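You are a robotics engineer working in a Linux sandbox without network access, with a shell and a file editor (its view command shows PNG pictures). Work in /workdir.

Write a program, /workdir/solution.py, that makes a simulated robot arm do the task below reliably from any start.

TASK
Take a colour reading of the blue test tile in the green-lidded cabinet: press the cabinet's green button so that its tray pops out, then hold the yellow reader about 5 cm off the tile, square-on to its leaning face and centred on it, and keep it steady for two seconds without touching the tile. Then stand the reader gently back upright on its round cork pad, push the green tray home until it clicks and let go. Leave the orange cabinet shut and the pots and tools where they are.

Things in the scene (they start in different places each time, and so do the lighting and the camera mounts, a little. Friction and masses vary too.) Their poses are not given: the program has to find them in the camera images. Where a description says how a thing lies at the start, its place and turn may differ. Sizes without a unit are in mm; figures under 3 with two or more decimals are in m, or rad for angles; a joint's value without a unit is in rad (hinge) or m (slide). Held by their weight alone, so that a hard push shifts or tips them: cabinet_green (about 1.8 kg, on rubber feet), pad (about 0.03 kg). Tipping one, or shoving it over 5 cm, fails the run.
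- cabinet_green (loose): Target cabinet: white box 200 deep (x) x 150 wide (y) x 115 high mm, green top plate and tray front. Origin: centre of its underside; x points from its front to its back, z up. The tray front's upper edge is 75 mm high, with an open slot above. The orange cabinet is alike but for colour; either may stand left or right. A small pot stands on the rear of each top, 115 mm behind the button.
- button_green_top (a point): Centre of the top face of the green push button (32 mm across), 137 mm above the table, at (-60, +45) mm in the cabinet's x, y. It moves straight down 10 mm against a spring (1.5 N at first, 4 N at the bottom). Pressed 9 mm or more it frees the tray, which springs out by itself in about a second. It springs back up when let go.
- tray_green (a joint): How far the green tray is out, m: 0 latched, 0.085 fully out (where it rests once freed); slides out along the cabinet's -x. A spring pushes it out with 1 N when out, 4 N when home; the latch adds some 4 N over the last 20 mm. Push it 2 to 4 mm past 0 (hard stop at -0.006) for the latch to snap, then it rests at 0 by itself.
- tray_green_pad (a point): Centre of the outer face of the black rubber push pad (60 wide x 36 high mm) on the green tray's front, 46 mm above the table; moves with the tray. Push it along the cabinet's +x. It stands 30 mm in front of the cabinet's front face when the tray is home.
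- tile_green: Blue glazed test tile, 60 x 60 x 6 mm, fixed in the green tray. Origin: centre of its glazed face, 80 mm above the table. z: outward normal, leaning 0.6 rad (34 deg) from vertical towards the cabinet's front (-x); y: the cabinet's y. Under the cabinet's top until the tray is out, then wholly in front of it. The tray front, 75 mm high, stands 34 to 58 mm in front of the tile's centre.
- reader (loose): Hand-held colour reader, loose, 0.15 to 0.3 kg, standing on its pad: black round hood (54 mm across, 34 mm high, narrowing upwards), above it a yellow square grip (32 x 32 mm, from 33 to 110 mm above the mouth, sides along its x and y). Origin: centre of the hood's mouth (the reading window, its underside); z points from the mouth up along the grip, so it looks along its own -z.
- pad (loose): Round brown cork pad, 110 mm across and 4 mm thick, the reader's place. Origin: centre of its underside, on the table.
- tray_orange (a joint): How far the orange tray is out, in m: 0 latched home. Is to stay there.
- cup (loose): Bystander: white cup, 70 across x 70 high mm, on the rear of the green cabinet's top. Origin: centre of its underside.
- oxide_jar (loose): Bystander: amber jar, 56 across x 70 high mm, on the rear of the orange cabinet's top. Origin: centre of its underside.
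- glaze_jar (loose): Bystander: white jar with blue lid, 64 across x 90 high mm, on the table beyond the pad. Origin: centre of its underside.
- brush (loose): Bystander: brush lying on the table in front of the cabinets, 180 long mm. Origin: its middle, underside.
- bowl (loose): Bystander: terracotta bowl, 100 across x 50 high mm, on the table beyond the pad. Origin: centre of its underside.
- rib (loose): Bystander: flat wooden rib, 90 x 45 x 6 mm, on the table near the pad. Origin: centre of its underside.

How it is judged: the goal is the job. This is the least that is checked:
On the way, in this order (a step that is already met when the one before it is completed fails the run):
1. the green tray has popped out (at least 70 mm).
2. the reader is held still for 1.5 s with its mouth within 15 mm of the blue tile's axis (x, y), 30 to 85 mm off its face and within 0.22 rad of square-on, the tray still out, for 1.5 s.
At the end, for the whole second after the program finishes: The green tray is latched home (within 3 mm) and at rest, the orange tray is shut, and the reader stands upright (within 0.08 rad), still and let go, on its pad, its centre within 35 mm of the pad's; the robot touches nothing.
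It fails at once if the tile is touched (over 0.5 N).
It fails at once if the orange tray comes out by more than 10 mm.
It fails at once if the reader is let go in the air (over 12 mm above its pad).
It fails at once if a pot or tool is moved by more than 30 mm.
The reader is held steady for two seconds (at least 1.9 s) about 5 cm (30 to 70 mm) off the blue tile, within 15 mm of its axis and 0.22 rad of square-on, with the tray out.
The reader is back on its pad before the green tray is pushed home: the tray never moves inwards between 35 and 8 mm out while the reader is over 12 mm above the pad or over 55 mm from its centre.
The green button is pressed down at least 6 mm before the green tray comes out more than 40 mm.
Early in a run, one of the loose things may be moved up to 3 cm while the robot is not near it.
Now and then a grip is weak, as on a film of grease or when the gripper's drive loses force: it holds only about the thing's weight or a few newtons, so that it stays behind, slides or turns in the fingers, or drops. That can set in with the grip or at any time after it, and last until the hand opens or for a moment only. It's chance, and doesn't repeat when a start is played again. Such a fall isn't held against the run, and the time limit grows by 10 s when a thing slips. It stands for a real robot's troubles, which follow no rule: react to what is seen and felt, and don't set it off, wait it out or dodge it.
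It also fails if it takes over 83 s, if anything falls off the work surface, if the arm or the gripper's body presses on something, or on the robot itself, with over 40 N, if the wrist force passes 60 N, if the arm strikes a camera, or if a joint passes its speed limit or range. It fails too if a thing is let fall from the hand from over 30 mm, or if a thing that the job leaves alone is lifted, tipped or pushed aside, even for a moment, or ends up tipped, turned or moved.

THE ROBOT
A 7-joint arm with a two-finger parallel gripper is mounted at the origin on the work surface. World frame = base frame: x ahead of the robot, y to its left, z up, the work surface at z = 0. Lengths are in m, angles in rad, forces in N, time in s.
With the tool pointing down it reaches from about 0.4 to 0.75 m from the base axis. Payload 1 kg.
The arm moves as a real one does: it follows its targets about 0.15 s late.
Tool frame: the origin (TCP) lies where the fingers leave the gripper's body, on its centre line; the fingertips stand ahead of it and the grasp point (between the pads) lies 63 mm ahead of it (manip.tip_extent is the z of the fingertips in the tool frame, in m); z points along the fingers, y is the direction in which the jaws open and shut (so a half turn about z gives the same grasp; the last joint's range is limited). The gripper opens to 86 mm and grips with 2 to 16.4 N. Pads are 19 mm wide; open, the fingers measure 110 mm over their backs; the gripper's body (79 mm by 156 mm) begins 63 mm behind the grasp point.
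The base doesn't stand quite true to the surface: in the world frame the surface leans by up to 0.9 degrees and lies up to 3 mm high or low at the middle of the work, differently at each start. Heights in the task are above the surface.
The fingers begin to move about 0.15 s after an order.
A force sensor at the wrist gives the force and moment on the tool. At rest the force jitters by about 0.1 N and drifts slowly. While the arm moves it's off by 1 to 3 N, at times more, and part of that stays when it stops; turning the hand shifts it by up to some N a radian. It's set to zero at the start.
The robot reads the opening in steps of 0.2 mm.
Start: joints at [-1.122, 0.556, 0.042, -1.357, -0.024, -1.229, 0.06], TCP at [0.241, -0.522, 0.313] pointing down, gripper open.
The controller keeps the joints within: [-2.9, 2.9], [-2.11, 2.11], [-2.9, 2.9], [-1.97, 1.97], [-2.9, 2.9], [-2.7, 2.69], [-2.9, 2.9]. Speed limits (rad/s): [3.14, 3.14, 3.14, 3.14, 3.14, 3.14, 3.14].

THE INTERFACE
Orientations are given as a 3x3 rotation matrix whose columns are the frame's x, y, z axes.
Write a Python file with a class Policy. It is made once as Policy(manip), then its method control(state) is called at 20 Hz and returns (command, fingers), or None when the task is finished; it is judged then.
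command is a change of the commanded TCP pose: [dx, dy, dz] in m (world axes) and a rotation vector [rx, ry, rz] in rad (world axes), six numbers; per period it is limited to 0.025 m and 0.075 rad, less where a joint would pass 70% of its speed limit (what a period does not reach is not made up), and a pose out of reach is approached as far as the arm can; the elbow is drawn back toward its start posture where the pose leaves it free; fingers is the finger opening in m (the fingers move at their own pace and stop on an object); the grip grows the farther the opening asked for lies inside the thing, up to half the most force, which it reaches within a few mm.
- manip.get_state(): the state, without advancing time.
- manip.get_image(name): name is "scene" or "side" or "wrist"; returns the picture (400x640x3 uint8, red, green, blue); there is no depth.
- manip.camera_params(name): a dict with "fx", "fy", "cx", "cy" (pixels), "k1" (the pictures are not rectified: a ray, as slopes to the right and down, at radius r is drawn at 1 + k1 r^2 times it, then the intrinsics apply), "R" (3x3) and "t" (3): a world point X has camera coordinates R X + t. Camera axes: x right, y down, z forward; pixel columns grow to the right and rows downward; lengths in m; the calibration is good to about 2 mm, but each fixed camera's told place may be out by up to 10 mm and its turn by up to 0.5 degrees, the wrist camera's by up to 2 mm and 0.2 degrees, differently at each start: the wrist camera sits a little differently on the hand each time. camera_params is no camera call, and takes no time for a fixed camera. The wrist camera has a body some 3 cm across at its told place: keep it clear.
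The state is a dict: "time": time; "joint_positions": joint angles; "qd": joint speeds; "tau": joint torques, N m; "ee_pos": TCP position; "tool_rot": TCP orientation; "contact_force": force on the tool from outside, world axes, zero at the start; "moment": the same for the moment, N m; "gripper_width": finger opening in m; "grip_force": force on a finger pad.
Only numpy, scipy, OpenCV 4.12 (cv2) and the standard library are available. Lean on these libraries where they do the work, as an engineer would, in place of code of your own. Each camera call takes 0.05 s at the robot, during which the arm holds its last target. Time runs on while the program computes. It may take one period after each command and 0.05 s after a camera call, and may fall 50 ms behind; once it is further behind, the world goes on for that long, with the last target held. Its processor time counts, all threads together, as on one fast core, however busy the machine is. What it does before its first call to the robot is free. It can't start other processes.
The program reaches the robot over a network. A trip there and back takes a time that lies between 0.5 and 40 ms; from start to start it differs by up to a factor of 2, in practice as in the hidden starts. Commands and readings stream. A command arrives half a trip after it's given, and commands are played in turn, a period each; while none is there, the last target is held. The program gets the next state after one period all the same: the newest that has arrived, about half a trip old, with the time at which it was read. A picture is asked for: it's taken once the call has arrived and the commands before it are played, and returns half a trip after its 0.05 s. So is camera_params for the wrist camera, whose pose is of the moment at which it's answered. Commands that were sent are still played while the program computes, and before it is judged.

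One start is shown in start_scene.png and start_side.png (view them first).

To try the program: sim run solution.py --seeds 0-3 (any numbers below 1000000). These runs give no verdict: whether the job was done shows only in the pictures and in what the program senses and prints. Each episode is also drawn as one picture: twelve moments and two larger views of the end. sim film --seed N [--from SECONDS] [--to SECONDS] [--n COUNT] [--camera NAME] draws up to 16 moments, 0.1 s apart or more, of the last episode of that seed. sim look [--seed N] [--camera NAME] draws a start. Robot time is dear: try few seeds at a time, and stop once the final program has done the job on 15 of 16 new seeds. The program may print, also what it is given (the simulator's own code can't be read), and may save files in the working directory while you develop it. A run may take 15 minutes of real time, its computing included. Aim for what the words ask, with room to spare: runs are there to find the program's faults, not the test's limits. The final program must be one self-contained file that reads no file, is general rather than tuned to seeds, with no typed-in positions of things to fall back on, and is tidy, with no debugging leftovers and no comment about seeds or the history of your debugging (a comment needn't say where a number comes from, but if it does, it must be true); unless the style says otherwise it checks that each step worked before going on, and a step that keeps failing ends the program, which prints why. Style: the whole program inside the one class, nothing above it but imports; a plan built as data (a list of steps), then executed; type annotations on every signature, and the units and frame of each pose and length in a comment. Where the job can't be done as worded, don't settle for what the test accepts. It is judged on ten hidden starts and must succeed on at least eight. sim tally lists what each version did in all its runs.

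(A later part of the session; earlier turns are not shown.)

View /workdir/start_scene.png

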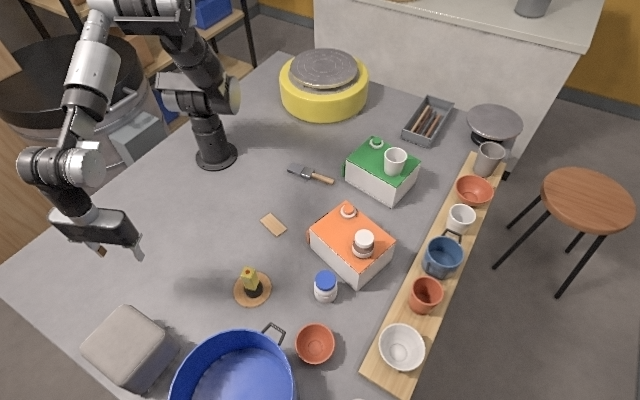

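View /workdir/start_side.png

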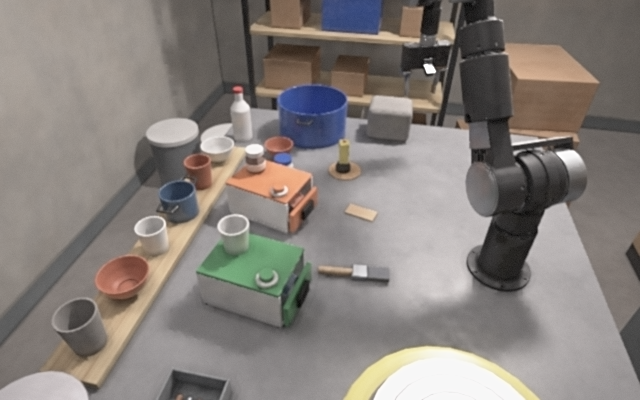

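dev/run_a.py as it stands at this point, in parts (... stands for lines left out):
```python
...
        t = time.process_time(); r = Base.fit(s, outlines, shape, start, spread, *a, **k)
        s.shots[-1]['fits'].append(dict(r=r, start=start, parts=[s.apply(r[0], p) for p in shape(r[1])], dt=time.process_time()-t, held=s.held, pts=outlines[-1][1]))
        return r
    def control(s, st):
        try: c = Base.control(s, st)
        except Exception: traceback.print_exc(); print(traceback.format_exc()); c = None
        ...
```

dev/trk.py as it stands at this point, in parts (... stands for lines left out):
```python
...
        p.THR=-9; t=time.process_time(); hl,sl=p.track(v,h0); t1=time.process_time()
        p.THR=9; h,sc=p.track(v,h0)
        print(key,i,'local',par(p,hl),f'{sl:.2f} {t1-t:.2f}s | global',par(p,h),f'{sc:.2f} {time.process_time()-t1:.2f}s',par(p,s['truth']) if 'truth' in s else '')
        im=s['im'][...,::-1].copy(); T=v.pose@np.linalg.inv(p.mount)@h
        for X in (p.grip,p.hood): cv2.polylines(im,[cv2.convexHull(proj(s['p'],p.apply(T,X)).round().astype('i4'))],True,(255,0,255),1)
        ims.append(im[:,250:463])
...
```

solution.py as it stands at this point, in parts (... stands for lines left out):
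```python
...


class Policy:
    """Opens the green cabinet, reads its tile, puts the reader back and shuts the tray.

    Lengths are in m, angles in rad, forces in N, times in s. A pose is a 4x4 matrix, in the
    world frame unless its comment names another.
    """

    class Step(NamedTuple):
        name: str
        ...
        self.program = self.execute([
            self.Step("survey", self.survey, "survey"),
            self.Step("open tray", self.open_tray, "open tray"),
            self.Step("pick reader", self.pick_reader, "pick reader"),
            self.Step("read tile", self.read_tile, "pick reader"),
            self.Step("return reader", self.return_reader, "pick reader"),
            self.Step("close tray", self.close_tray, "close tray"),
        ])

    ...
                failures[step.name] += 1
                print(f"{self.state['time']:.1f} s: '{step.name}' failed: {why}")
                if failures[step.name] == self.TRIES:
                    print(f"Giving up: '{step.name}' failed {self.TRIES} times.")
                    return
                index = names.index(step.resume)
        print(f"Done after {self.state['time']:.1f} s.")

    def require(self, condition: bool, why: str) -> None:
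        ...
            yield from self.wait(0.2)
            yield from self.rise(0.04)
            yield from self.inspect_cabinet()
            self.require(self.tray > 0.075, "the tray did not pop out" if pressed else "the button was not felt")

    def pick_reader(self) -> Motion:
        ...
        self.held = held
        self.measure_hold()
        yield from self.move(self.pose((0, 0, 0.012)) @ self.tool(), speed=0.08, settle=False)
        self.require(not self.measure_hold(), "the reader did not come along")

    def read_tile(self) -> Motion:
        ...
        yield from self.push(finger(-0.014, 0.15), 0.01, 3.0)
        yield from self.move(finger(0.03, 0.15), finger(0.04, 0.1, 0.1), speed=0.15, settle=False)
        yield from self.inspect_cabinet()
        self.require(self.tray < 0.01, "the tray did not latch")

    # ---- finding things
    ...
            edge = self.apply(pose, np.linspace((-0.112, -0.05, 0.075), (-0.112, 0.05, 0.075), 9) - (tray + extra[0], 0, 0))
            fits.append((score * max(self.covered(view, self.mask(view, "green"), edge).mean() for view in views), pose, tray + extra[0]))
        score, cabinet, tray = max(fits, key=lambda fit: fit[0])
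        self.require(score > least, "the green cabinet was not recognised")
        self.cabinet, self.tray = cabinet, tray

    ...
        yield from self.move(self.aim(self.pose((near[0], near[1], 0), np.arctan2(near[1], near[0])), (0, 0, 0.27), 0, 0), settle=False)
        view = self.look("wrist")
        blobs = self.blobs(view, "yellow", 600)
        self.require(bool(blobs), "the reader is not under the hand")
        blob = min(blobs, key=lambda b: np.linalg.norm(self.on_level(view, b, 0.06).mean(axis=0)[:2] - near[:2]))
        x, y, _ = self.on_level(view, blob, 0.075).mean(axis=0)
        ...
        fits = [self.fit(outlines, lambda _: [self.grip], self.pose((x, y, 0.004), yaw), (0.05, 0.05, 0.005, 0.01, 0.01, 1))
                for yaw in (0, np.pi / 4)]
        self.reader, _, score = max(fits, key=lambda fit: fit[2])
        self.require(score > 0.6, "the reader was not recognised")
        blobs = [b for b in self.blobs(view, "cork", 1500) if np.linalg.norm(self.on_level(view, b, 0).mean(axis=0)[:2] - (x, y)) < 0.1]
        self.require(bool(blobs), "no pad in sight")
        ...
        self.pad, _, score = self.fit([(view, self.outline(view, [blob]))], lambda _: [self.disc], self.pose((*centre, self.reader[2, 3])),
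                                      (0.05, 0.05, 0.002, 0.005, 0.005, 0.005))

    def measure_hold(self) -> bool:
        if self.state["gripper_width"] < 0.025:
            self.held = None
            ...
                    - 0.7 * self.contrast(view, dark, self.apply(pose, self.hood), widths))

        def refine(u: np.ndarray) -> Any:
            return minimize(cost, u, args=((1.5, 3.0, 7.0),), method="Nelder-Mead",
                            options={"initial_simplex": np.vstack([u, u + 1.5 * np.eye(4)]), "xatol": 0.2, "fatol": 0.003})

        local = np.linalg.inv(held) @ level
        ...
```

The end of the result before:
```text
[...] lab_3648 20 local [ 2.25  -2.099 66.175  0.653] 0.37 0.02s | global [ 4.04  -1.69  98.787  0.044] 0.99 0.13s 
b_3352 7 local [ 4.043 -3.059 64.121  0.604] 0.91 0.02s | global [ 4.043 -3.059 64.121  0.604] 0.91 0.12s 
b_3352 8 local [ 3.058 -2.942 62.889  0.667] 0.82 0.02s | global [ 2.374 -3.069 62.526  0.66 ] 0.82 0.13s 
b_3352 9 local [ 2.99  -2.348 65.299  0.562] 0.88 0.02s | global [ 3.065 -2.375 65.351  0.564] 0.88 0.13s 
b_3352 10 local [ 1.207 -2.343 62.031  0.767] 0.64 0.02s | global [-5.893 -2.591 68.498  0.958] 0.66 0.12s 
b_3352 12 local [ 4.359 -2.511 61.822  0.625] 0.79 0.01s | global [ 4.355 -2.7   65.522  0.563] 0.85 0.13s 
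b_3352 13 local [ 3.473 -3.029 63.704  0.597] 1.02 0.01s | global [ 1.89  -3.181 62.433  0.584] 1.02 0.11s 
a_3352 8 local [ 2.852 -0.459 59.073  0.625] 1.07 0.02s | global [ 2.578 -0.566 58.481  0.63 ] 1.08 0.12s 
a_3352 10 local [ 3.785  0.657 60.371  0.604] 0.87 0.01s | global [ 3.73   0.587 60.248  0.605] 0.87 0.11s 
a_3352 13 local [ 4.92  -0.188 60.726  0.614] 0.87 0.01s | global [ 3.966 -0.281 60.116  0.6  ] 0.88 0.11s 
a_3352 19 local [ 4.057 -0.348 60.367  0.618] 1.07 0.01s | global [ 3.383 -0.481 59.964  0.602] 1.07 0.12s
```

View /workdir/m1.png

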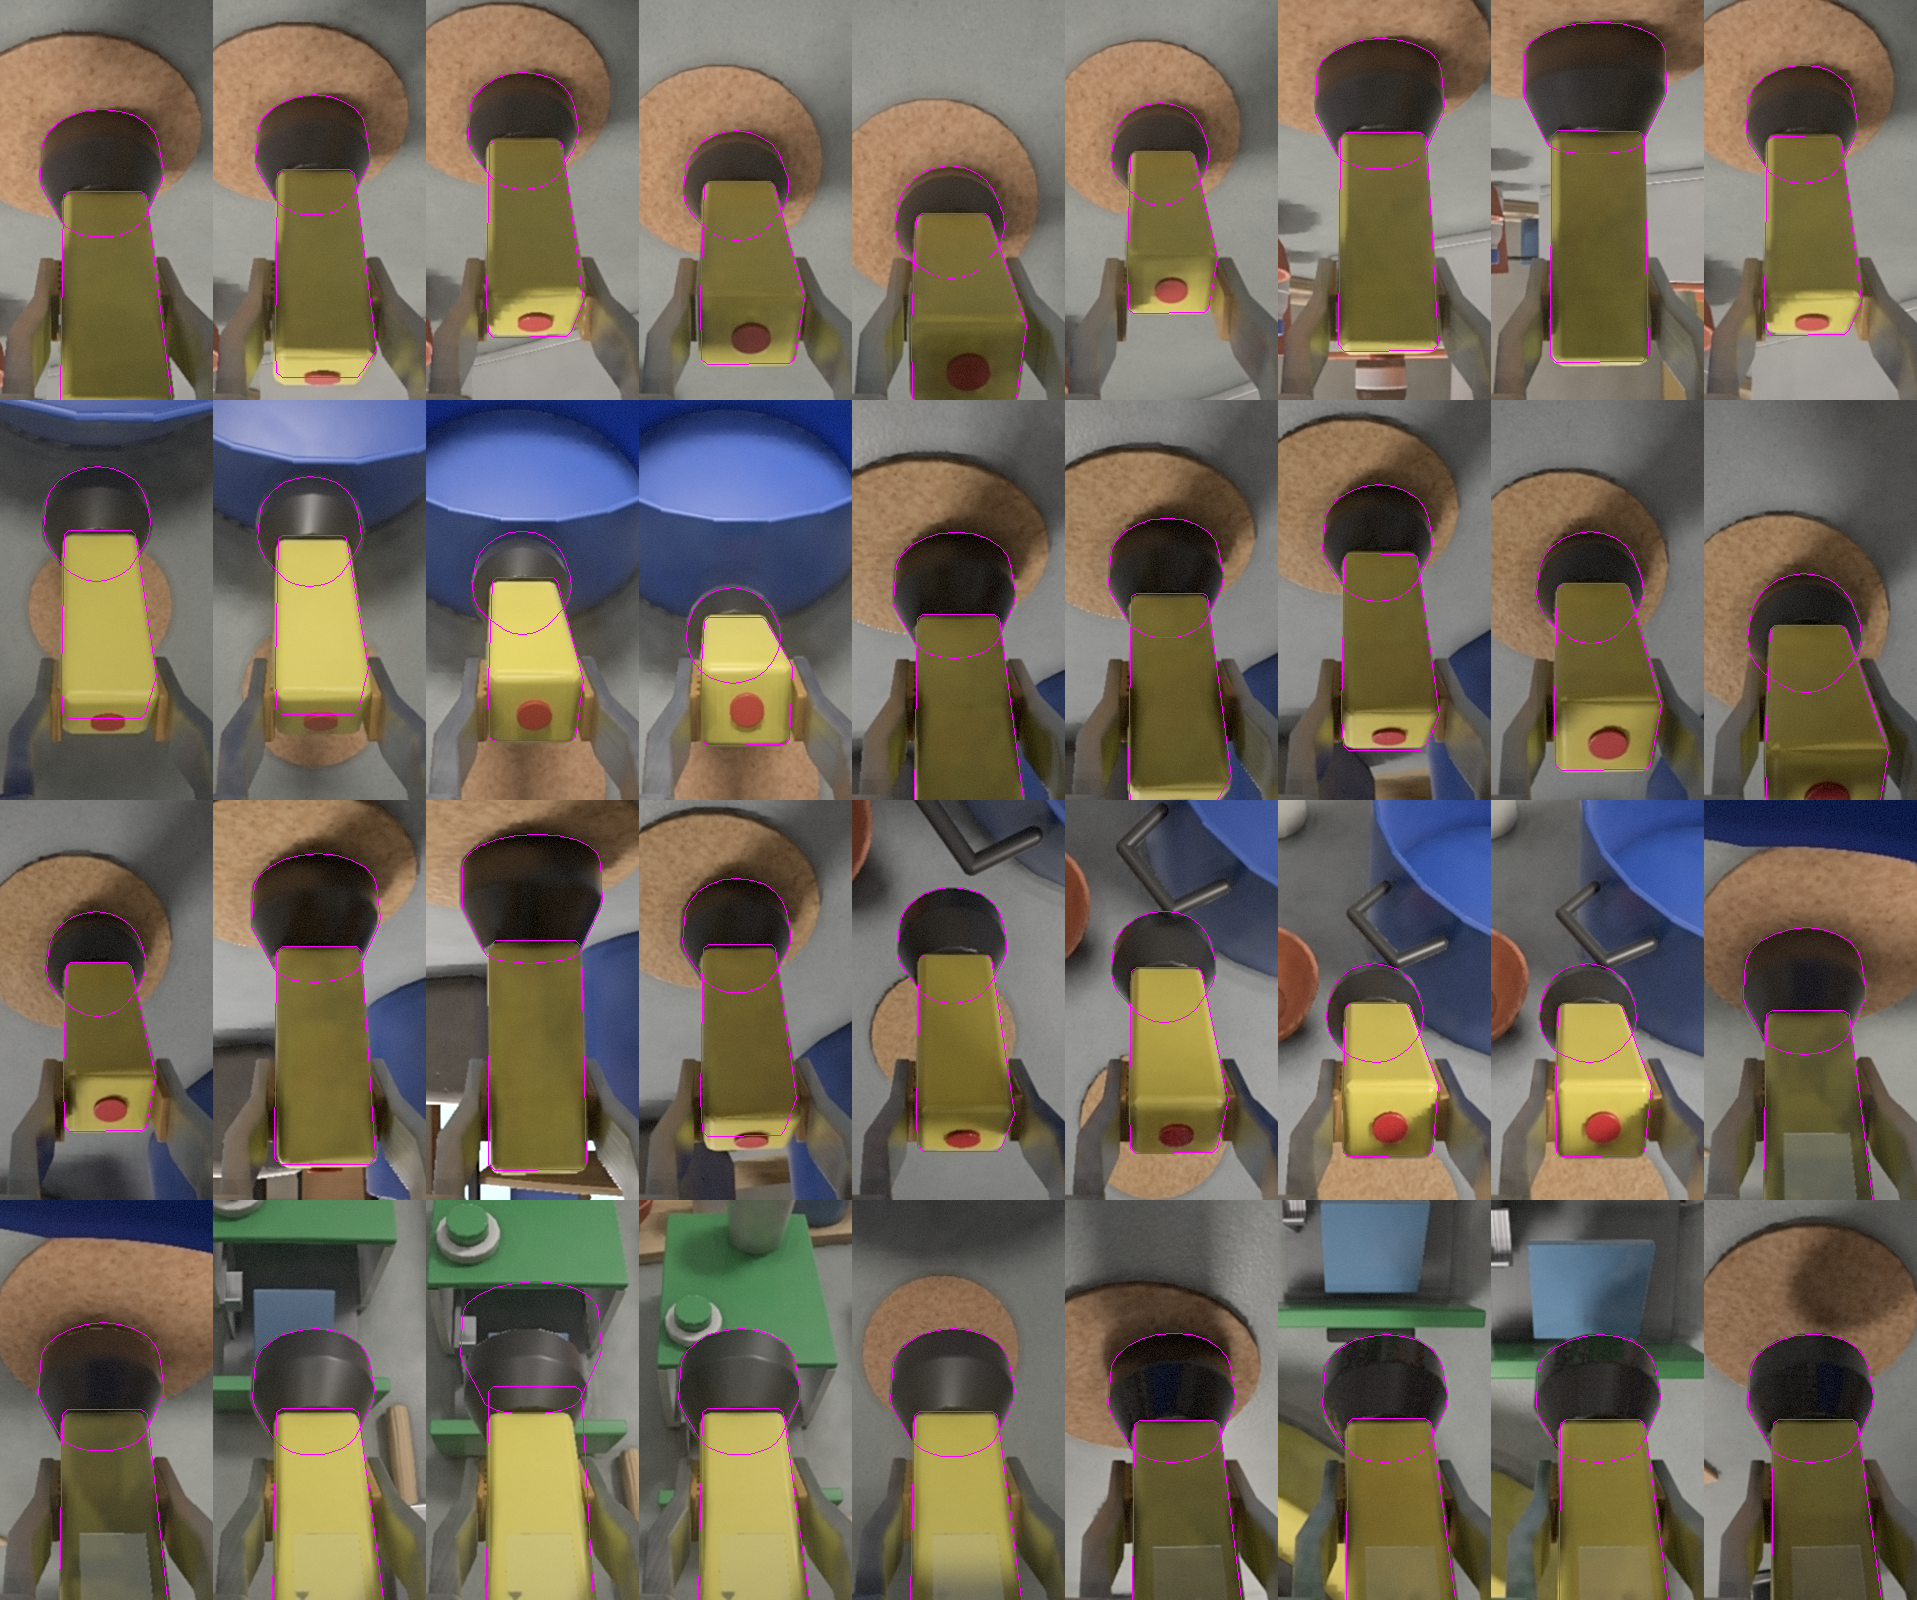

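```bash
cd /workdir; cat > solution.py <<'E'
import itertools
from typing import Any, Callable, Generator, Iterator, NamedTuple, Optional, Sequence

import cv2
import numpy as np
from scipy.interpolate import interp1d
from scipy.optimize import OptimizeResult, least_squares, minimize
from scipy.signal import convolve
from scipy.spatial.transform import Rotation


class Policy:
    """Opens the green cabinet, reads its tile, puts the reader back and shuts the tray.

    Everywhere, lengths are in m, angles in rad, forces in N and times in s. A pose is a 4x4
    matrix. Poses and points are in the world frame unless their comment names another.
    The cabinet and reader frames are those of the task; the pad's lies on its top face.
    """

    Motion = Iterator[np.ndarray]  # one command (m, rad; world axes) per control period

    class Step(NamedTuple):
        name: str
        action: Callable[[], Iterator[np.ndarray]]
        resume: str  # the step to go on from if this one fails

    class View(NamedTuple):
        rgb: np.ndarray  # white-balanced picture, 0 to 1
        matrix: np.ndarray  # intrinsics, pixels
        distortion: np.ndarray
        pose: np.ndarray  # camera pose, world frame

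    class Failure(Exception):
        """A step's check did not pass."""

    PERIOD = 0.05  # s
    TRIES = 4  # failures of one step that end the program

    # The robot.
    OPEN = 0.086  # m between the fingers
    GRASP_POINT = np.array([0.0, 0.0, 0.063])  # m, tool frame
    WRIST = np.array([0.0, 0.0, -0.234])  # m, tool frame
    SHOULDER = np.array([0.0, 0.0, 0.282])  # m, world frame
    UPPER_ARM, FOREARM = 0.453, 0.352  # m
    ELBOW_FREE = 0.46  # m from shoulder to wrist; any nearer, the elbow has to swing out

    # The cabinet.
    BUTTON = np.array([-0.060, 0.045, 0.137])  # m, cabinet frame
    PUSH_PAD = np.array([-0.130, 0.0, 0.046])  # m, cabinet frame, tray home
    TILE = np.array([-0.072, 0.0, 0.080])  # m, cabinet frame, tray home
    TILE_LEAN = 0.6  # rad from vertical
    TRAY_OUT = 0.085  # m along the cabinet's -x

    # The reader. It is gripped askew, so that the hand is upright, and in reach, at the tile.
    GRIP_LEAN = 0.6  # rad between the fingers and the reader's axis
    GRIP_HEIGHT = 0.060  # m, reader frame z: near its centre of mass
    END_HEIGHT = 0.094  # m, reader frame z: gripped here, a lying reader tends to swing upright
    LYING_PITCH = 1.69  # rad from vertical of a reader that lies on its hood and its top end
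    CARRY_HEIGHT = 0.16  # m, world z of the carried mouth: above the cabinets' buttons
    STAND_OFF = 0.05  # m, tile frame z of the mouth during the reading
    READING_TIME = 2.3  # s

    # Hue from and to (degrees), least saturation, least value.
    COLOURS = {"green": (85, 170, 0.12, 0.08), "yellow": (38, 72, 0.25, 0.12),
               "cork": (12, 37, 0.22, 0.12), "any": (0, 360, 0.25, 0.1)}

    def __init__(self, manip: Any) -> None:
        cv2.setNumThreads(1)
        self.manip = manip
        self.state: dict = {}
        self.fingers = self.OPEN  # m, the opening asked for

        # Convex solids, as their corners in m.
        flat, full = (-0.014, 0.014), (-0.016, 0.016)
        self.plate = self.box((-0.1, 0.1), (-0.075, 0.075), (0.110, 0.115))  # cabinet frame
        self.tray_front = self.box((-0.118, -0.106), (-0.072, 0.072), (0.015, 0.075))  # cabinet frame, tray home
        self.grip = np.vstack([self.box(full, flat, (0.035, 0.108)), self.box(flat, full, (0.035, 0.108)),
                               self.box(flat, flat, (0.033, 0.110))])  # reader frame
        self.neck = np.minimum(self.grip, (1.0, 1.0, 0.045))  # reader frame: the grip's end at the hood
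        self.hood = np.vstack([self.ring(0.027, 0.0), self.ring(0.027, 0.016), self.ring(0.018, 0.034)])  # reader frame
        self.disc = self.ring(0.055, 0.0)  # pad frame
        # Points around the gripper's body, its cameras and the wrist: m, tool frame.
        self.hand = np.vstack([self.box((-0.05, 0, 0.05), (-0.09, -0.045, 0, 0.045, 0.09), (0.01, -0.04, -0.09)),
                               self.box((-0.1, 0.1), (-0.03, 0.01), (-0.03, -0.08)),
                               self.box((-0.06, 0.06), (-0.06, 0.06), (-0.15, -0.23))])

        # What has been measured so far.
        self.mount: Optional[np.ndarray] = None  # wrist camera pose, tool frame
        self.cabinet: Optional[np.ndarray] = None  # pose, world frame
        self.tray = 0.0  # m out
        self.pad: Optional[np.ndarray] = None  # pose, world frame
        self.reader: Optional[np.ndarray] = None  # pose when last seen or held, world frame
        self.held: Optional[np.ndarray] = None  # reader pose, tool frame; None if the hand is empty
        self.clutter: list[list[tuple[Policy.View, np.ndarray]]] = []  # masks of coloured things, by fixed camera
        self.tile_read = False

        plan = [
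            self.Step("survey", self.survey, resume="survey"),
            self.Step("open tray", self.open_tray, resume="open tray"),
            self.Step("pick reader", self.pick_reader, resume="pick reader"),
            self.Step("read tile", self.read_tile, resume="pick reader"),
            self.Step("return reader", self.return_reader, resume="pick reader"),
            self.Step("close tray", self.close_tray, resume="close tray"),
        ]
        self.program = self.execute(plan)

    def control(self, state: dict) -> Optional[tuple[np.ndarray, float]]:
        self.state = state
        command = next(self.program, None)
        return None if command is None else (command, self.fingers)

    def execute(self, plan: list[Step]) -> Motion:
        names = [step.name for step in plan]
        failures = dict.fromkeys(names, 0)
        index = 0
        while index < len(plan):
            step = plan[index]
            try:
                yield from step.action()
                index += 1
            except self.Failure as why:
                failures[step.name] += 1
                print(f"{self.state['time']:.1f} s: '{step.name}' failed: {why}.")
                if failures[step.name] == self.TRIES:
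                    print(f"Giving up: '{step.name}' failed {self.TRIES} times.")
                    return
                yield from self.wait(0.25)
                index = names.index(step.resume)
        print(f"Done after {self.state['time']:.1f} s.")

    def require(self, condition: bool, why: str) -> None:
        if not condition:
            raise self.Failure(why)

    # ------------------------------------------------------------------ the plan's steps

    def survey(self) -> Motion:
        """Finds the green cabinet roughly, with the fixed cameras."""
        views = self.overview()
        yield from self.wait(0.1)
        self.mount = np.linalg.inv(self.tool()) @ self.camera("wrist")[2]
        tops = [self.on_level(view, max(blobs, key=cv2.contourArea), self.plate[:, 2].max()).mean(axis=0)
                for view in views if (blobs := self.blobs(view, "green", 200))]
        self.require(bool(tops), "no green cabinet is in sight")
        starts = [self.radial(np.mean(tops, axis=0)) @ self.pose(yaw=turn) for turn in (-0.6, 0.0)]
        self.require(self.fit_cabinet(views, starts, (0.0,), 0.008, 0.3), "the green cabinet was not recognised")

    def open_tray(self) -> Motion:
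        """Presses the button to its stop with the shut fingers, and sees the tray out."""
        def fingertips(above: float) -> np.ndarray:  # tool pose; m above the button's top
            return self.aim(self.cabinet, self.BUTTON + (0, 0, above), 0.0, self.manip.tip_extent)

        yield from self.inspect_cabinet()
        if self.tray < 0.075:
            self.fingers = 0.0
            yield from self.move(fingertips(0.04), fingertips(0.008))
            felt = yield from self.push(fingertips(-0.022), speed=0.018, limit=6.5)
            yield from self.wait(0.2)
            yield from self.move(fingertips(0.04), settle=False)
            yield from self.inspect_cabinet()
            self.require(self.tray >= 0.075, "the tray did not pop out" if felt else "the button was not felt")

    def pick_reader(self) -> Motion:
        """Takes the reader. One that slipped or fell is first stood on its pad, if a reading is still due."""
        if self.held is not None:
            yield from self.stand_reader()
        yield from self.inspect_reader(self.spot_reader())
        if not self.upright() and not self.tile_read:
            yield from self.grasp_reader()
            yield from self.stand_reader()
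            yield from self.inspect_reader(self.reader[:3, 3])
            self.require(self.upright(), "the reader fell over again")
        if not (self.tile_read and self.reader_home()):
            yield from self.grasp_reader()

    def read_tile(self) -> Motion:
        """Holds the reader square-on to the tile, and watches that it stays put in the fingers."""
        def facing(off: float) -> np.ndarray:  # tool pose; the mouth is off m along the tile's normal
            tile = self.cabinet @ self.pose(self.TILE - (self.tray, 0, 0), pitch=-self.TILE_LEAN)
            return tile @ self.pose((0, 0, off)) @ np.linalg.inv(self.held)

        if self.tile_read:
            return
        yield from self.move(self.raised(self.tool()), self.overhead(facing(0.09)), facing(0.09), speed=0.25, settle=False)
        view = self.look("wrist")
        self.require(self.hold_is_firm(view), "the reader slipped on the way")
        self.fit_cabinet([view], [self.cabinet], (self.tray,), 0.001, 0.5)  # in case the cabinet was shifted
        yield from self.move(facing(self.STAND_OFF), speed=0.1)
        until = self.state["time"] + self.READING_TIME
        while self.state["time"] < until:
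            yield from self.wait(0.2)
            self.require(self.hold_is_firm(self.look("wrist")), "the reader slipped during the reading")
        self.tile_read = True

    def return_reader(self) -> Motion:
        if self.held is not None:
            yield from self.stand_reader()
            yield from self.inspect_reader(self.reader[:3, 3])
        self.require(self.reader_home(), "the reader does not stand in the middle of its pad")

    def close_tray(self) -> Motion:
        """Pushes the tray through its latch to the hard stop, and sees it stay home."""
        def fingertips(out: float, tilt: float, above: float = 0.0) -> np.ndarray:
            # Tool pose with the fingers' edge, 6 mm from their middle, on the push pad of a tray that is out m out.
            return self.aim(self.cabinet, self.PUSH_PAD + (-out - 0.006, 0, above), tilt, self.manip.tip_extent)

        yield from self.inspect_cabinet()
        if self.tray > 0.01:
            self.fingers = 0.0
            # Tilted back, the hand reaches the open tray; tilted forward, its body clears the cabinet.
            yield from self.move(fingertips(self.tray + 0.02, -0.1, 0.1), fingertips(self.tray + 0.02, -0.1))
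            yield from self.move(fingertips(0.025, 0.15), speed=0.07, settle=False)
            yield from self.push(fingertips(0.0, 0.15), speed=0.025, limit=8.0)
            yield from self.push(fingertips(-0.014, 0.15), speed=0.01, limit=3.0)
            yield from self.move(fingertips(0.03, 0.15), fingertips(0.04, 0.1, 0.1), speed=0.2, settle=False)
            yield from self.inspect_cabinet()
            self.require(self.tray <= 0.01, "the tray did not latch")

    # ------------------------------------------------------------------ handling the reader

    def upright(self) -> bool:
        return bool(self.reader[2, 2] > np.cos(0.5))

    def reader_home(self) -> bool:
        return self.upright() and bool(np.linalg.norm((self.reader - self.pad)[:2, 3]) < 0.025)

    def grasp_reader(self) -> Motion:
        """Grips the reader from its least awkward side, and lifts it a little to try the grip."""
        options = []  # penalty, reader pose (turned about its own axis), grasp pose in the reader frame
        if self.upright():
            for quarter, lean in itertools.product(range(4), (self.GRIP_LEAN, 0.3) if self.tile_read else (self.GRIP_LEAN,)):
                options.append((0.0, self.reader @ self.pose(yaw=quarter * np.pi / 2),
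                                self.aim(np.eye(4), (0, 0, self.GRIP_HEIGHT), -lean, self.GRASP_POINT[2])))
        else:
            # The more the hand leans towards the top end now, the less it must lean to stand the reader up.
            for side, lean in itertools.product((1, -1), np.arange(1.1, 2.2, 0.15)):
                options.append((4 * (lean - 1.1) + (side < 0), self.reader @ self.pose(yaw=np.pi * (side > 0)),
                                self.aim(np.eye(4), (0.005 * side, 0, self.END_HEIGHT), -side * lean, self.GRASP_POINT[2])))
        _, reader, grasp = min(options, key=lambda option: option[0] + self.awkwardness(option[1] @ option[2]))
        goal = reader @ grasp
        self.fingers = 0.07
        yield from self.move(goal @ self.pose((0, 0, -0.09)))
        yield from self.move(goal, speed=0.12)
        self.fingers = 0.0
        yield from self.wait(0.55)
        self.require(0.028 < self.state["gripper_width"] < 0.037, "the fingers did not close on the reader's grip")
        self.held = self.track(self.look("wrist"), np.linalg.inv(grasp))
        standing = self.upright()
        if standing and np.linalg.norm((self.reader - self.pad)[:2, 3]) < 0.04:
            self.pad[2, 3] = (self.tool() @ self.held)[2, 3]
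        if standing:
            yield from self.move(self.pose((0, 0, 0.012)) @ self.tool(), speed=0.08, settle=False)
            self.require(self.hold_is_firm(self.look("wrist")), "the reader did not come along")
        else:
            yield from self.move(self.pose((0, 0, 0.13)) @ self.tool(), speed=0.12, settle=False)
            self.hold_is_firm(self.look("wrist"))

    def stand_reader(self) -> Motion:
        """Stands the reader on the pad, however it sits in the fingers, and lets go once it is down."""
        def over_pad(yaw: float, height: float) -> np.ndarray:  # tool pose; the mouth is height m above the pad
            lean = self.grip_numbers(self.held)[3]
            spare = lean - np.clip(lean, -1.4, 1.4)  # rad left for the reader to right itself: the hand must clear the table
            return self.pose(self.pad[:3, 3] + (0, 0, height + 0.027 * abs(spare)), yaw, -spare) @ np.linalg.inv(self.held)

        def best_yaw() -> float:
            return min(np.arange(24) * np.pi / 12, key=lambda yaw: self.awkwardness(over_pad(yaw, 0.0)))

        here = self.tool() @ self.held
        yaw = np.arctan2(here[1, 0], here[0, 0])
        if np.linalg.norm((here - self.pad)[:3, 3]) > 0.05 or here[2, 2] < np.cos(0.3):
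            yaw = best_yaw()
            yield from self.move(self.raised(self.tool()), self.overhead(self.tool()), over_pad(yaw, self.CARRY_HEIGHT),
                                 over_pad(yaw, 0.05), speed=0.25, settle=False)
            view = self.look("wrist")
            self.hold_is_firm(view)
            self.fit_pad(view, self.pad[:3, 3], 0.0005)
        yield from self.move(over_pad(yaw, 0.007), speed=0.1)
        yield from self.push(over_pad(yaw, -0.010), speed=0.01, limit=2.0)
        self.reader, self.held, self.fingers = self.tool() @ self.held, None, self.OPEN
        yield from self.wait(0.4)

    def hold_is_firm(self, view: View) -> bool:
        """Whether the reader sits in the fingers as before. If it has moved, its new pose is kept."""
        seen = self.track(view, self.held)
        _, _, slide, turn = self.grip_numbers(seen) - self.grip_numbers(self.held)
        if abs(slide) < 0.007 and abs(turn) < 0.12:
            return self.state["grip_force"] > 4.0
        self.held = seen
        return False

    def grip_numbers(self, held: np.ndarray) -> np.ndarray:
        """The grasp point (m, reader frame) and the fingers' lean (rad) for a reader pose in the tool frame."""
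        tool = np.linalg.inv(held)
        return np.r_[self.apply(tool, self.GRASP_POINT), np.arctan2(-tool[0, 2], -tool[2, 2])]

    def raised(self, tool: np.ndarray) -> np.ndarray:
        """The tool pose lifted until the reader's mouth is at the carrying height."""
        return self.pose((0, 0, max(0.0, self.CARRY_HEIGHT - (tool @ self.held)[2, 3]))) @ tool

    def overhead(self, tool: np.ndarray) -> np.ndarray:
        """An easy carrying pose above the tool pose: the wrist untwisted, a well gripped reader upright."""
        height = self.CARRY_HEIGHT + self.grip_numbers(self.held)[2]
        return self.aim(self.radial(self.apply(tool, self.GRASP_POINT)), (0, 0, height), -self.GRIP_LEAN, self.GRASP_POINT[2])

    # ------------------------------------------------------------------ finding things

    def overview(self) -> list[View]:
        views = [self.look("scene"), self.look("side")]
        self.clutter.append([(view, cv2.dilate(self.mask(view, "any"), np.ones((7, 7), np.uint8))) for view in views])
        return views

    def inspect_cabinet(self) -> Motion:
        """Measures the cabinet and its tray from above its front."""
        yield from self.travel(self.aim(self.cabinet, (-0.125, 0, 0.33), 0.0, 0.0))
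        found = self.fit_cabinet([self.look("wrist")], [self.cabinet], (0.0, self.TRAY_OUT), 0.008, 0.6)
        self.require(found, "the green cabinet was not recognised")

    def fit_cabinet(self, views: list[View], starts: list[np.ndarray], trays: Sequence[float],
                    height_spread: float, least_score: float) -> bool:
        """Tries each start pose with each tray travel (m), and keeps the best fit if it is good enough."""
        outlines = [(view, self.outline(view, self.blobs(view, "green", 200))) for view in views]
        masks = [(view, self.mask(view, "green")) for view in views]
        fits = []
        for start, tray in itertools.product(starts, trays):
            spread = (0.05, 0.05, height_spread, 0.005, 0.005, 0.5, 0.0005 + 0.02 * tray)
            pose, (more,), score = self.fit(outlines, lambda x: [self.plate, self.tray_front - (tray + x[0], 0, 0)], start, spread)
            # The tray front's upper face must be green where the fit puts it.
            upper = self.apply(pose, np.linspace((-0.112, -0.065, 0.075), (-0.112, 0.065, 0.075), 20) - (tray + more, 0, 0))
            green = max(self.covered(view, mask, upper).mean() for view, mask in masks)
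            fits.append((score * min(1.0, 2 * green), pose, tray + more))
        score, cabinet, tray = max(fits, key=lambda fit: fit[0])
        if score > least_score:
            self.cabinet, self.tray = cabinet, tray
        return score > least_score

    def spot_reader(self) -> np.ndarray:
        """A rough place (m) of the reader: the yellow patch of its size that the fixed cameras agree on best."""
        spots = [] if self.reader is None else [self.reader[:3, 3]]
        sightings = []
        for view in self.overview():
            for blob in self.blobs(view, "yellow", 25):
                spot = self.on_level(view, blob, 0.05).mean(axis=0)
                area = cv2.contourArea(blob) * (np.linalg.norm(spot - view.pose[:3, 3]) / view.matrix[0, 0]) ** 2  # m^2
                if 0.0005 < area < 0.006 and 0.2 < np.hypot(*spot[:2]) < 0.8:
                    sightings.append(spot)
        spots += sightings
        self.require(bool(spots), "no reader is in sight")
        return max(sightings or spots, key=lambda spot: np.exp(-np.sum((np.array(spots) - spot)[:, :2] ** 2, axis=1) / 0.01).sum())

    def inspect_reader(self, near: np.ndarray) -> Motion:
        """Measures the reader, standing or lying near the given point (m), and the pad if it is close by."""
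        for _ in range(2):
            outward = max(0.0, 0.42 - np.hypot(*near[:2]))  # m; the upright hand reaches no nearer the base
            yield from self.travel(self.aim(self.radial(near), (outward, 0, 0.27), 0.0, 0.0))
            view = self.look("wrist")
            blobs = [blob for blob in self.blobs(view, "yellow", 800) if cv2.contourArea(blob) < 14000]
            self.require(bool(blobs), "the reader is not under the hand")
            blob = min(blobs, key=lambda blob: np.linalg.norm((self.on_level(view, blob, 0.05).mean(axis=0) - near)[:2]))
            aimed, near = near, self.on_level(view, blob, 0.05).mean(axis=0)
            if np.linalg.norm((near - aimed)[:2]) < 0.06:
                break
        if self.pad is None or np.linalg.norm((near - self.pad[:3, 3])[:2]) < 0.1:
            self.fit_pad(view, near if self.pad is None else self.pad[:3, 3], 0.005)
        self.require(self.pad is not None, "the pad was not recognised")
        self.fit_reader(view, blob)

    def fit_reader(self, view: View, blob: np.ndarray) -> None:
        """Fits a standing and a lying reader to the yellow blob, and keeps the better."""
        level = self.pad[2, 3]  # m, world z
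        x, y, _ = self.on_level(view, blob, level + 0.075).mean(axis=0)
        starts = [(self.pose((x, y, level), yaw), (0.05, 0.05, 0.002, 0.01, 0.01, 1.0)) for yaw in (0.0, np.pi / 4)]
        along_x, along_y, x, y = cv2.fitLine(self.on_level(view, blob, level + 0.02)[:, :2].astype(np.float32), cv2.DIST_L2, 0, 0, 0).ravel()
        for turn in (0.0, np.pi):
            middle = self.pose((x, y, level + 0.017), np.arctan2(along_y, along_x) + turn, self.LYING_PITCH)
            starts.append((middle @ self.pose((0, 0, -0.07)), (0.005, 0.05, 0.05, 0.5, 0.04, 0.05)))
        outlines, dark = [(view, self.outline(view, [blob]))], self.darkness(view)
        fits = []
        for start, spread in starts:
            pose, _, score = self.fit(outlines, lambda _: [self.grip], start, spread)
            hood = self.contrast(view, dark, self.apply(np.linalg.inv(view.pose) @ pose, self.hood), (4.0, 8.0))
            fits.append((score + 0.3 * hood, pose))
        score, self.reader = max(fits, key=lambda fit: fit[0])
        self.require(score > 0.6, "the reader was not recognised")

    def fit_pad(self, view: View, near: np.ndarray, height_spread: float) -> None:
        """Fits the pad to the largest cork blob near the given point (m), and keeps a good fit."""
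        level = 0.004 if self.pad is None else self.pad[2, 3]  # m, world z
        blobs = [blob for blob in self.blobs(view, "cork", 2000)
                 if np.linalg.norm((self.on_level(view, blob, level).mean(axis=0) - near)[:2]) < 0.1]
        if blobs:
            blob = max(blobs, key=cv2.contourArea)
            (x, y), _ = cv2.minEnclosingCircle(self.on_level(view, blob, level)[:, :2].astype(np.float32))
            pad, _, score = self.fit([(view, self.outline(view, [blob]))], lambda _: [self.disc], self.pose((x, y, level)),
                                     (0.05, 0.05, height_spread, 0.003, 0.003, 0.003))
            if score > 0.4:
                self.pad = pad

    def track(self, view: View, held: np.ndarray) -> np.ndarray:
        """The gripped reader's pose (tool frame) that best fits the wrist picture's edges, given its last one."""
        red, green, blue = cv2.split(view.rgb)
        yellow = (10 * green - 4 * red - 6 * blue) / (cv2.max(red, cv2.max(green, blue)) + 0.15)
        parts = [(self.grip, yellow, 1.0), (self.neck, yellow, 1.0), (self.hood, self.darkness(view), 0.7)]
        units = np.array([0.003, 0.001, 0.002, 0.05])  # of the grip numbers: m, m, m, rad
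        last = self.grip_numbers(held) / units
        to_camera = np.linalg.inv(self.mount)

        def placed(u: np.ndarray) -> np.ndarray:
            *point, lean = u * units
            return np.linalg.inv(self.aim(np.eye(4), point, -lean, self.GRASP_POINT[2]))

        def cost(u: np.ndarray, widths: tuple[float, ...]) -> float:
            pose = to_camera @ placed(u)
            prior = 0.002 * (u[0] ** 2 + u[1] ** 2) + 0.06 * np.tanh((u[3] - last[3]) ** 2 / 4)
            return prior - sum(weight * self.contrast(view, feature, self.apply(pose, solid), widths) for solid, feature, weight in parts)

        def refine(u: np.ndarray) -> OptimizeResult:
            return minimize(cost, u, args=((1.5, 3.0, 7.0),), method="Nelder-Mead",
                            options={"initial_simplex": np.vstack([u, u + 1.5 * np.eye(4)]), "xatol": 0.2, "fatol": 0.003})

        nearby = refine(last)
        grid = [np.array([0.0, nearby.x[1], height, lean]) for height in np.arange(25, 58, 2)
                for lean in np.arange(min(last[3], 0) - 7, max(last[3], 0) + 8, 2.5)]
        grid.sort(key=lambda u: cost(u, (5.0, 10.0)))
        return placed(min([nearby, *map(refine, grid[:3])], key=lambda result: result.fun).x)

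    # ------------------------------------------------------------------ pictures

    def camera(self, name: str) -> tuple[np.ndarray, np.ndarray, np.ndarray]:
        """The camera's intrinsics, distortion and pose."""
        params = self.manip.camera_params(name)
        matrix = np.array([[params["fx"], 0, params["cx"]], [0, params["fy"], params["cy"]], [0, 0, 1]])
        return matrix, np.array([params["k1"], 0, 0, 0]), np.linalg.inv(self.rigid(params["R"], params["t"]))

    def look(self, name: str) -> View:
        image, camera = self.manip.get_image(name), self.camera(name)
        image = cv2.GaussianBlur(image, (0, 0), 0.8).astype(np.float32) / 255
        sample = image[::8, ::8].reshape(-1, 3)
        grey = np.median(sample[np.ptp(sample, axis=1) <= 0.25 * sample.max(axis=1)], axis=0)
        return self.View(image * (grey.mean() / grey), *camera)

    def mask(self, view: View, colour: str) -> np.ndarray:
        low, high, saturation, value = self.COLOURS[colour]
        return cv2.inRange(cv2.cvtColor(view.rgb, cv2.COLOR_RGB2HSV), (low, saturation, value), (high, 1.0, 2.0))

    @staticmethod
    def darkness(view: View) -> np.ndarray:
        red, green, blue = cv2.split(view.rgb)
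        return -3 * np.log(cv2.max(red, cv2.max(green, blue)) + 0.05)

    def blobs(self, view: View, colour: str, least_area: float) -> list[np.ndarray]:
        """The contours (pixels) of the patches of a colour that cover more than least_area pixels."""
        mask = cv2.morphologyEx(self.mask(view, colour), cv2.MORPH_OPEN, np.ones((3, 3), np.uint8))
        contours, _ = cv2.findContours(mask, cv2.RETR_EXTERNAL, cv2.CHAIN_APPROX_NONE)
        return [contour[:, 0] for contour in contours if cv2.contourArea(contour) > least_area]

    @staticmethod
    def slopes(view: View, pixels: np.ndarray) -> np.ndarray:
        """The pixels' rays, as x/z and y/z in the camera frame."""
        return cv2.undistortPoints(pixels[:, None].astype(float), view.matrix, view.distortion)[:, 0]

    def on_level(self, view: View, pixels: np.ndarray, height: float) -> np.ndarray:
        """The points (m) at which the pixels' rays come down to a world height (m)."""
        rays = np.c_[self.slopes(view, pixels), np.ones(len(pixels))] @ view.pose[:3, :3].T
        return view.pose[:3, 3] + rays * (height - view.pose[2, 3]) / rays[:, 2:]

    @staticmethod
    def sample(view: View, picture: np.ndarray, slopes: np.ndarray) -> np.ndarray:
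        """The picture's values along a grid of rays."""
        bent = slopes * (1 + view.distortion[0] * np.minimum((slopes ** 2).sum(axis=-1, keepdims=True), 2.0))
        pixels = bent * view.matrix.diagonal()[:2] + view.matrix[:2, 2]
        return cv2.remap(picture, pixels.astype(np.float32), None, cv2.INTER_LINEAR, borderMode=cv2.BORDER_REPLICATE)

    def covered(self, view: View, mask: np.ndarray, points: np.ndarray) -> np.ndarray:
        """Which of the points (m) are seen inside the mask."""
        local = self.apply(np.linalg.inv(view.pose), points)
        return self.sample(view, mask, local[None, :, :2] / local[:, 2:])[0] > 127

    def outline(self, view: View, blobs: list[np.ndarray]) -> np.ndarray:
        """Up to 200 rays through the blobs' contours, leaving out the picture's border."""
        pixels = np.vstack([np.empty((0, 2)), *blobs])
        pixels = pixels[((pixels > 1) & (pixels < np.array(view.rgb.shape[1::-1]) - 2)).all(axis=1)]
        return self.slopes(view, pixels[::len(pixels) // 200 + 1]) if len(pixels) else pixels

    @staticmethod
    def silhouette(solid: np.ndarray) -> tuple[np.ndarray, np.ndarray, np.ndarray]:
        """Corners, edges and outward normals, as slopes, of the outline of a solid (m, camera frame)."""
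        corners = solid[:, :2] / np.maximum(solid[:, 2:], 0.01)
        hull = corners[cv2.convexHull(corners.astype(np.float32), returnPoints=False)[:, 0]]
        edges = np.diff(hull, axis=0, append=hull[:1])
        return hull, edges, edges[:, ::-1] * (1, -1) / np.hypot(edges[:, :1], edges[:, 1:])

    def contrast(self, view: View, feature: np.ndarray, solid: np.ndarray, widths: tuple[float, ...]) -> float:
        """How sharply (-1 to 1) a feature falls across the outline of a solid (m, camera frame); widths in pixels."""
        hull, edges, normals = self.silhouette(solid)
        ends = np.r_[0, np.cumsum(np.hypot(*edges.T))]
        index, part = np.divmod(np.interp((np.arange(80) + 0.5) / 80 * ends[-1], ends, np.arange(len(ends))), 1)
        index = index.astype(int)
        points = hull[index] + edges[index] * part[:, None]
        across = np.array(widths)[:, None, None] / view.matrix[0, 0] * normals[index]
        values = self.sample(view, feature, np.vstack([points - across, points + across]))
        return float(np.tanh(values[:len(widths)] - values[len(widths):]).mean())

    def fit(self, outlines: list[tuple[View, np.ndarray]], shape: Callable[[np.ndarray], list[np.ndarray]],
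            start: np.ndarray, spread: Sequence[float]) -> tuple[np.ndarray, np.ndarray, float]:
        """Fits a thing's pose to its outlines; hidden stretches count as outliers.

        shape gives its solids (m, own frame) for any further unknowns. spread says how far it may be
        from the start pose: shift (m) and turn (rad) in its own frame, then the further unknowns.
        Returns the pose, the further unknowns and the share of the outline that is explained.
        """
        if sum(len(rays) for _, rays in outlines) < 20:
            return start, np.zeros(len(spread) - 6), 0.0
        cameras = [np.linalg.inv(view.pose) for view, _ in outlines]

        def moved(x: np.ndarray) -> np.ndarray:
            return start @ self.rigid(cv2.Rodrigues(x[3:6])[0], x[:3])

        def outside(rays: np.ndarray, solid: np.ndarray) -> np.ndarray:
            hull, _, normals = self.silhouette(solid)
            return (rays @ normals.T - (hull * normals).sum(axis=1)).max(axis=1)

        def gaps(x: np.ndarray) -> np.ndarray:  # pixels
            pose, solids = moved(x), shape(x[6:])
            return np.concatenate([view.matrix[0, 0] * np.min([outside(rays, self.apply(camera @ pose, solid)) for solid in solids], axis=0)
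                                   for camera, (view, rays) in zip(cameras, outlines)])

        def residuals(u: np.ndarray, scale: float) -> np.ndarray:  # Cauchy loss on the gaps, but not on the prior
            gap = gaps(u * spread)
            return np.r_[0.5 * np.sign(gap) * np.sqrt(np.log1p((gap / scale) ** 2)), u]

        u = np.zeros(len(spread))
        for scale in (15.0, 4.0, 1.5):
            u = least_squares(residuals, u, args=(scale,), ftol=1e-3, max_nfev=15).x
        x = u * spread
        return moved(x), x[6:], float(np.mean(np.abs(gaps(x)) < 2.5))

    # ------------------------------------------------------------------ moving the arm

    def tool(self) -> np.ndarray:
        return self.rigid(self.state["tool_rot"], self.state["ee_pos"])

    def wait(self, duration: float) -> Motion:
        for _ in range(round(duration / self.PERIOD)):
            yield np.zeros(6)

    def travel(self, goal: np.ndarray) -> Motion:
        """Opens the empty hand and takes it to a tool pose, first backing out and up if it is low."""
        self.fingers = self.OPEN
        route = [goal]
        if self.tool()[2, 3] < 0.22:
            back = self.tool() @ self.pose((0, 0, -0.07))
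            route = [back, self.pose((0, 0, max(0.0, 0.25 - back[2, 3]))) @ back, goal]
        yield from self.move(*route, settle=False)

    def move(self, *route: np.ndarray, speed: float = 0.4, settle: bool = True) -> Motion:
        """Takes the tool smoothly along a route of poses at up to speed m/s; settle also removes the last error."""
        poses = [self.tool()]
        for goal in route:
            poses += self.sweep(poses[-1], goal)
        changes = np.array([self.difference(begin, end) for begin, end in zip(poses, poses[1:])])
        swing = np.abs(np.diff([min(self.reach(pose), self.ELBOW_FREE) for pose in poses]))
        # Turn at up to 1.2 rad/s, and close in on the shoulder at up to 0.05 m/s where that swings the elbow.
        spans = np.max([np.linalg.norm(changes[:, :3], axis=1) / speed, np.linalg.norm(changes[:, 3:], axis=1) / 1.2, swing / 0.05], axis=0)
        clock = np.r_[0, np.cumsum(spans + 1e-6)]
        ticks = np.linspace(0, clock[-1], int(clock[-1] / self.PERIOD) + 2)
        commands = np.diff(interp1d(clock, np.cumsum([np.zeros(6), *changes], axis=0), axis=0)(ticks), axis=0)
        window = np.hanning(11)[1:-1, None]
        yield from self.play([*convolve(commands, window / window.sum()), *self.wait(0.25)])
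        for _ in range(3):
            error = self.difference(self.tool(), route[-1])
            shift, turn = np.linalg.norm(error[:3]), np.linalg.norm(error[3:])
            if shift < (0.003 if settle else 0.015) and turn < (0.02 if settle else 0.1):
                return
            count = 4 + int(max(shift / 0.004, turn / 0.03))
            yield from self.play([*[error / count] * count, *self.wait(0.25)])
        self.require(shift < 0.015 and turn < 0.1, "the arm cannot reach the pose")

    def play(self, commands: list[np.ndarray]) -> Motion:
        """Sends the commands, but stops at a collision or when the reader leaves the fingers."""
        limit = np.linalg.norm(self.state["contact_force"]) + 18.0
        for command in commands:
            self.require(np.linalg.norm(self.state["contact_force"]) < limit, "the hand ran into something")
            if self.held is not None and self.state["gripper_width"] < 0.025:
                self.reader, self.held = self.tool() @ self.held, None
                raise self.Failure("the reader fell out of the hand")
            yield command

    def push(self, goal: np.ndarray, speed: float, limit: float) -> Generator[np.ndarray, None, bool]:
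        """Moves straight towards a tool pose at speed m/s; True if stopped by limit N more resistance."""
        change = self.difference(self.tool(), goal)
        distance = np.linalg.norm(change[:3]) + 1e-9
        count = int(distance / speed / self.PERIOD) + 1
        rest = np.array(self.state["contact_force"])
        for command in self.play([*[change / count] * count, *self.wait(0.2)]):
            if (rest - self.state["contact_force"]) @ change[:3] / distance > limit:
                yield -2 * command  # takes back what the lagging arm has yet to do
                return True
            yield command
        return False

    def sweep(self, begin: np.ndarray, end: np.ndarray) -> list[np.ndarray]:
        """Tool poses from begin to end that go round the base, not past it."""
        first, last = np.arctan2(begin[1, 3], begin[0, 3]), np.arctan2(end[1, 3], end[0, 3])
        start = self.pose(yaw=-first) @ begin
        change = self.difference(start, self.pose(yaw=-last) @ end)
        return [self.pose(yaw=first + part * (last - first))
                @ self.rigid(cv2.Rodrigues(part * change[3:])[0] @ start[:3, :3], start[:3, 3] + part * change[:3])
                for part in np.linspace(0, 1, 9)[1:]]

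    def reach(self, tool: np.ndarray) -> float:
        """The distance (m) from shoulder to wrist at a tool pose."""
        return float(np.linalg.norm(self.apply(tool, self.WRIST) - self.SHOULDER))

    def awkwardness(self, tool: np.ndarray) -> float:
        """A cost for a tool pose: the arm folded or stretched, the wrist straight or near a limit, the hand among things."""
        x, y, z = self.apply(tool, self.WRIST) - self.SHOULDER
        reach = self.reach(tool)
        bend = np.arccos(np.clip((reach ** 2 + self.FOREARM ** 2 - self.UPPER_ARM ** 2) / (2 * reach * self.FOREARM), -1, 1))
        forearm = self.pose(yaw=np.arctan2(y, x), pitch=np.arccos(z / reach) + bend)
        roll, flex, twist = Rotation.from_matrix(forearm[:3, :3].T @ tool[:3, :3] * (-1, -1, 1)).as_euler("ZYZ")  # joints 5 to 7
        excess = np.array([(0.47 - reach) / 0.04, (reach - 0.60) / 0.07, (0.7 - flex) / 0.2, (flex - 2.2) / 0.2,
                           (abs(roll) - 2.0) / 0.3, (abs(twist) - 2.0) / 0.3])
        # A low point is taken to be occupied if both fixed cameras see colour there.
        points = np.vstack([self.apply(tool, self.hand) + (0, 0, lift) for lift in (-0.03, 0.0, 0.03)])
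        crowded = max(np.sum((points[:, 2] < 0.14) & np.all([self.covered(view, mask, points) for view, mask in pair], axis=0))
                      for pair in self.clutter)
        return float(np.sum(np.maximum(excess, 0) ** 2) + 0.2 * abs(twist) + 0.15 * crowded)

    # ------------------------------------------------------------------ geometry

    def aim(self, frame: np.ndarray, point: Sequence[float], tilt: float, ahead: float) -> np.ndarray:
        """The tool pose that points down the frame's z, tilted (rad) towards its x, at a point (m, in that frame) ahead m off."""
        return frame @ self.pose(point, pitch=-tilt) @ self.rigid(np.diag([1, -1, -1]), (0, 0, ahead))

    def radial(self, point: np.ndarray) -> np.ndarray:
        """The frame on the table under a point (m) whose x points away from the base."""
        return self.pose((point[0], point[1], 0.0), np.arctan2(point[1], point[0]))

    def pose(self, position: Sequence[float] = (0, 0, 0), yaw: float = 0.0, pitch: float = 0.0) -> np.ndarray:
        """A pose at a position (m), turned (rad) about z and then about its own y."""
        return self.rigid(cv2.Rodrigues(np.array([0.0, 0.0, yaw]))[0] @ cv2.Rodrigues(np.array([0.0, pitch, 0.0]))[0], position)

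    @staticmethod
    def rigid(rotation: np.ndarray, position: Sequence[float]) -> np.ndarray:
        pose = np.eye(4)
        pose[:3, :3], pose[:3, 3] = rotation, position
        return pose

    @staticmethod
    def difference(begin: np.ndarray, end: np.ndarray) -> np.ndarray:
        """The shift (m) and rotation vector (rad), in world axes, from one pose to another."""
        return np.r_[end[:3, 3] - begin[:3, 3], cv2.Rodrigues(end[:3, :3] @ begin[:3, :3].T)[0].ravel()]

    @staticmethod
    def apply(pose: np.ndarray, points: np.ndarray) -> np.ndarray:
        return points @ pose[:3, :3].T + pose[:3, 3]

    @staticmethod
    def box(*coordinates: Sequence[float]) -> np.ndarray:
        return np.array(list(itertools.product(*coordinates)))

    @staticmethod
    def ring(radius: float, height: float) -> np.ndarray:
        turn = np.linspace(0, 2 * np.pi, 24, endpoint=False)
        return np.c_[radius * np.cos(turn), radius * np.sin(turn), np.full_like(turn, height)]
E
python3 - <<'E'
w=open('dev/wrap.txt').read()
i=w.index("    def measure_hold"); j=w.index("    def control(s, st)")
w=w[:i]+'''    def track(s, view, h):
        t = time.process_time(); r = Base.track(s, view, h); T = view.pose @ np.linalg.inv(s.mount)
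        s.shots[-1]['fits'].append(dict(r=(T @ r, s.grip_numbers(r)*[1e3,1e3,1e3,1], 9), start=T @ h, parts=[s.apply(T @ r, q) for q in (s.grip, s.hood)], dt=time.process_time()-t, held=None, h0=h)); s.shots[-1]['mount'] = s.mount
        return r
'''+w[j:]
open('dev/wrap.txt','w').write(w)
t=open('dev/trk.py').read()
i=t.index("        p.THR=-9"); j=t.index("        im=s['im']")
t=t[:i]+'''        t=time.process_time(); h=p.track(v,h0)
        print(key,i,p.grip_numbers(h)*[1e3,1e3,1e3,1],f'{time.process_time()-t:.2f}s',p.grip_numbers(s['truth'])*[1e3,1e3,1e3,1] if 'truth' in s else '')
'''+t[j:]
open('dev/trk.py','w').write(t)
E
python3 dev/trk.py
```

```text
lab_9456 5 [-1.158 -2.582 69.785  0.611] 0.13s [ 0.   0.  62.   0.6]
lab_9456 6 [ 4.176 -2.456 85.07   0.62 ] 0.13s [ 5.   0.  75.   0.6]
lab_9456 7 [-1.787 -3.474 99.113  0.574] 0.16s [ 0.    0.   95.    0.55]
lab_9456 8 [-4.13  -2.741 87.631  0.217] 0.13s [-4.   0.  80.   0.2]
lab_9456 9 [-1.314 -2.882 72.96   0.052] 0.11s [-0.    0.   65.    0.05]
lab_9456 10 [ -0.818  -2.855 112.908   0.316] 0.11s [  0.    0.  105.    0.3]
lab_9456 11 [-2.082 -2.967 91.487  0.941] 0.12s [-0.   0.  85.   0.9]
lab_9456 12 [-1.747 -3.317 90.209  1.153] 0.19s [ 0.    0.   85.    1.15]
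lab_9456 13 [-2.914 -3.192 99.483  0.607] 0.14s [ 0.   0.  95.   0.6]
lab_9456 14 [-3.253 -3.078 99.023  0.597] 0.14s 
lab_9456 16 [-0.667 -2.871 99.804  0.621] 0.13s 
lab_9456 18 [ -0.16   -2.585 100.704   0.182] 0.12s 
lab_9456 20 [  1.585  -2.732 103.352  -0.143] 0.12s 
lab_3648 5 [ 4.778 -2.018 62.744  0.598] 0.13s [ 0.   0.  62.   0.6]
lab_3648 6 [ 8.087 -1.904 75.686  0.597] 0.16s [ 5.   0.  75.   0.6]
lab_3648 7 [ 2.384 -2.131 95.666  0.572] 0.14s [ 0.    0.   95.    0.55]
lab_3648 8 [-4.796 -1.926 84.847  0.209] 0.16s [-4.   0.  80.   0.2]
lab_3648 9 [ 1.192 -1.999 65.01   0.075] 0.14s [-0.    0.   65.    0.05]
lab_3648 10 [  1.051  -2.381 106.088   0.312] 0.13s [  0.    0.  105.    0.3]
lab_3648 11 [-0.371 -2.596 86.487  0.909] 0.14s [-0.   0.  85.   0.9]
lab_3648 12 [ 0.465 -2.315 87.148  1.152] 0.17s [ 0.    0.   85.    1.15]
lab_3648 13 [ 2.638 -2.727 99.452  0.582] 0.13s [ 0.   0.  95.   0.6]
lab_3648 14 [ 0.47  -1.803 94.914  0.536] 0.13s 
lab_3648 16 [ 0.152 -1.747 95.188  0.363] 0.12s 
lab_3648 18 [ 2.738 -1.504 97.414  0.047] 0.13s 
lab_3648 20 [ 2.94  -1.554 97.523  0.045] 0.13s 
b_3352 7 [ 2.797 -3.226 62.281  0.605] 0.13s 
b_3352 8 [ 1.479 -3.21  61.91   0.645] 0.11s 
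b_3352 9 [ 3.828 -2.317 65.116  0.585] 0.13s 
b_3352 10 [ 0.412 -2.441 61.536  0.75 ] 0.12s 
b_3352 12 [ 4.633 -2.648 65.221  0.579] 0.15s 
b_3352 13 [ 1.737 -3.183 62.483  0.589] 0.12s 
a_3352 8 [ 1.795 -0.652 58.166  0.619] 0.11s 
a_3352 10 [ 3.267  0.618 60.033  0.601] 0.12s 
a_3352 13 [ 3.556 -0.335 59.984  0.594] 0.13s 
a_3352 19 [ 2.437 -0.554 59.381  0.6  ] 0.12s
```

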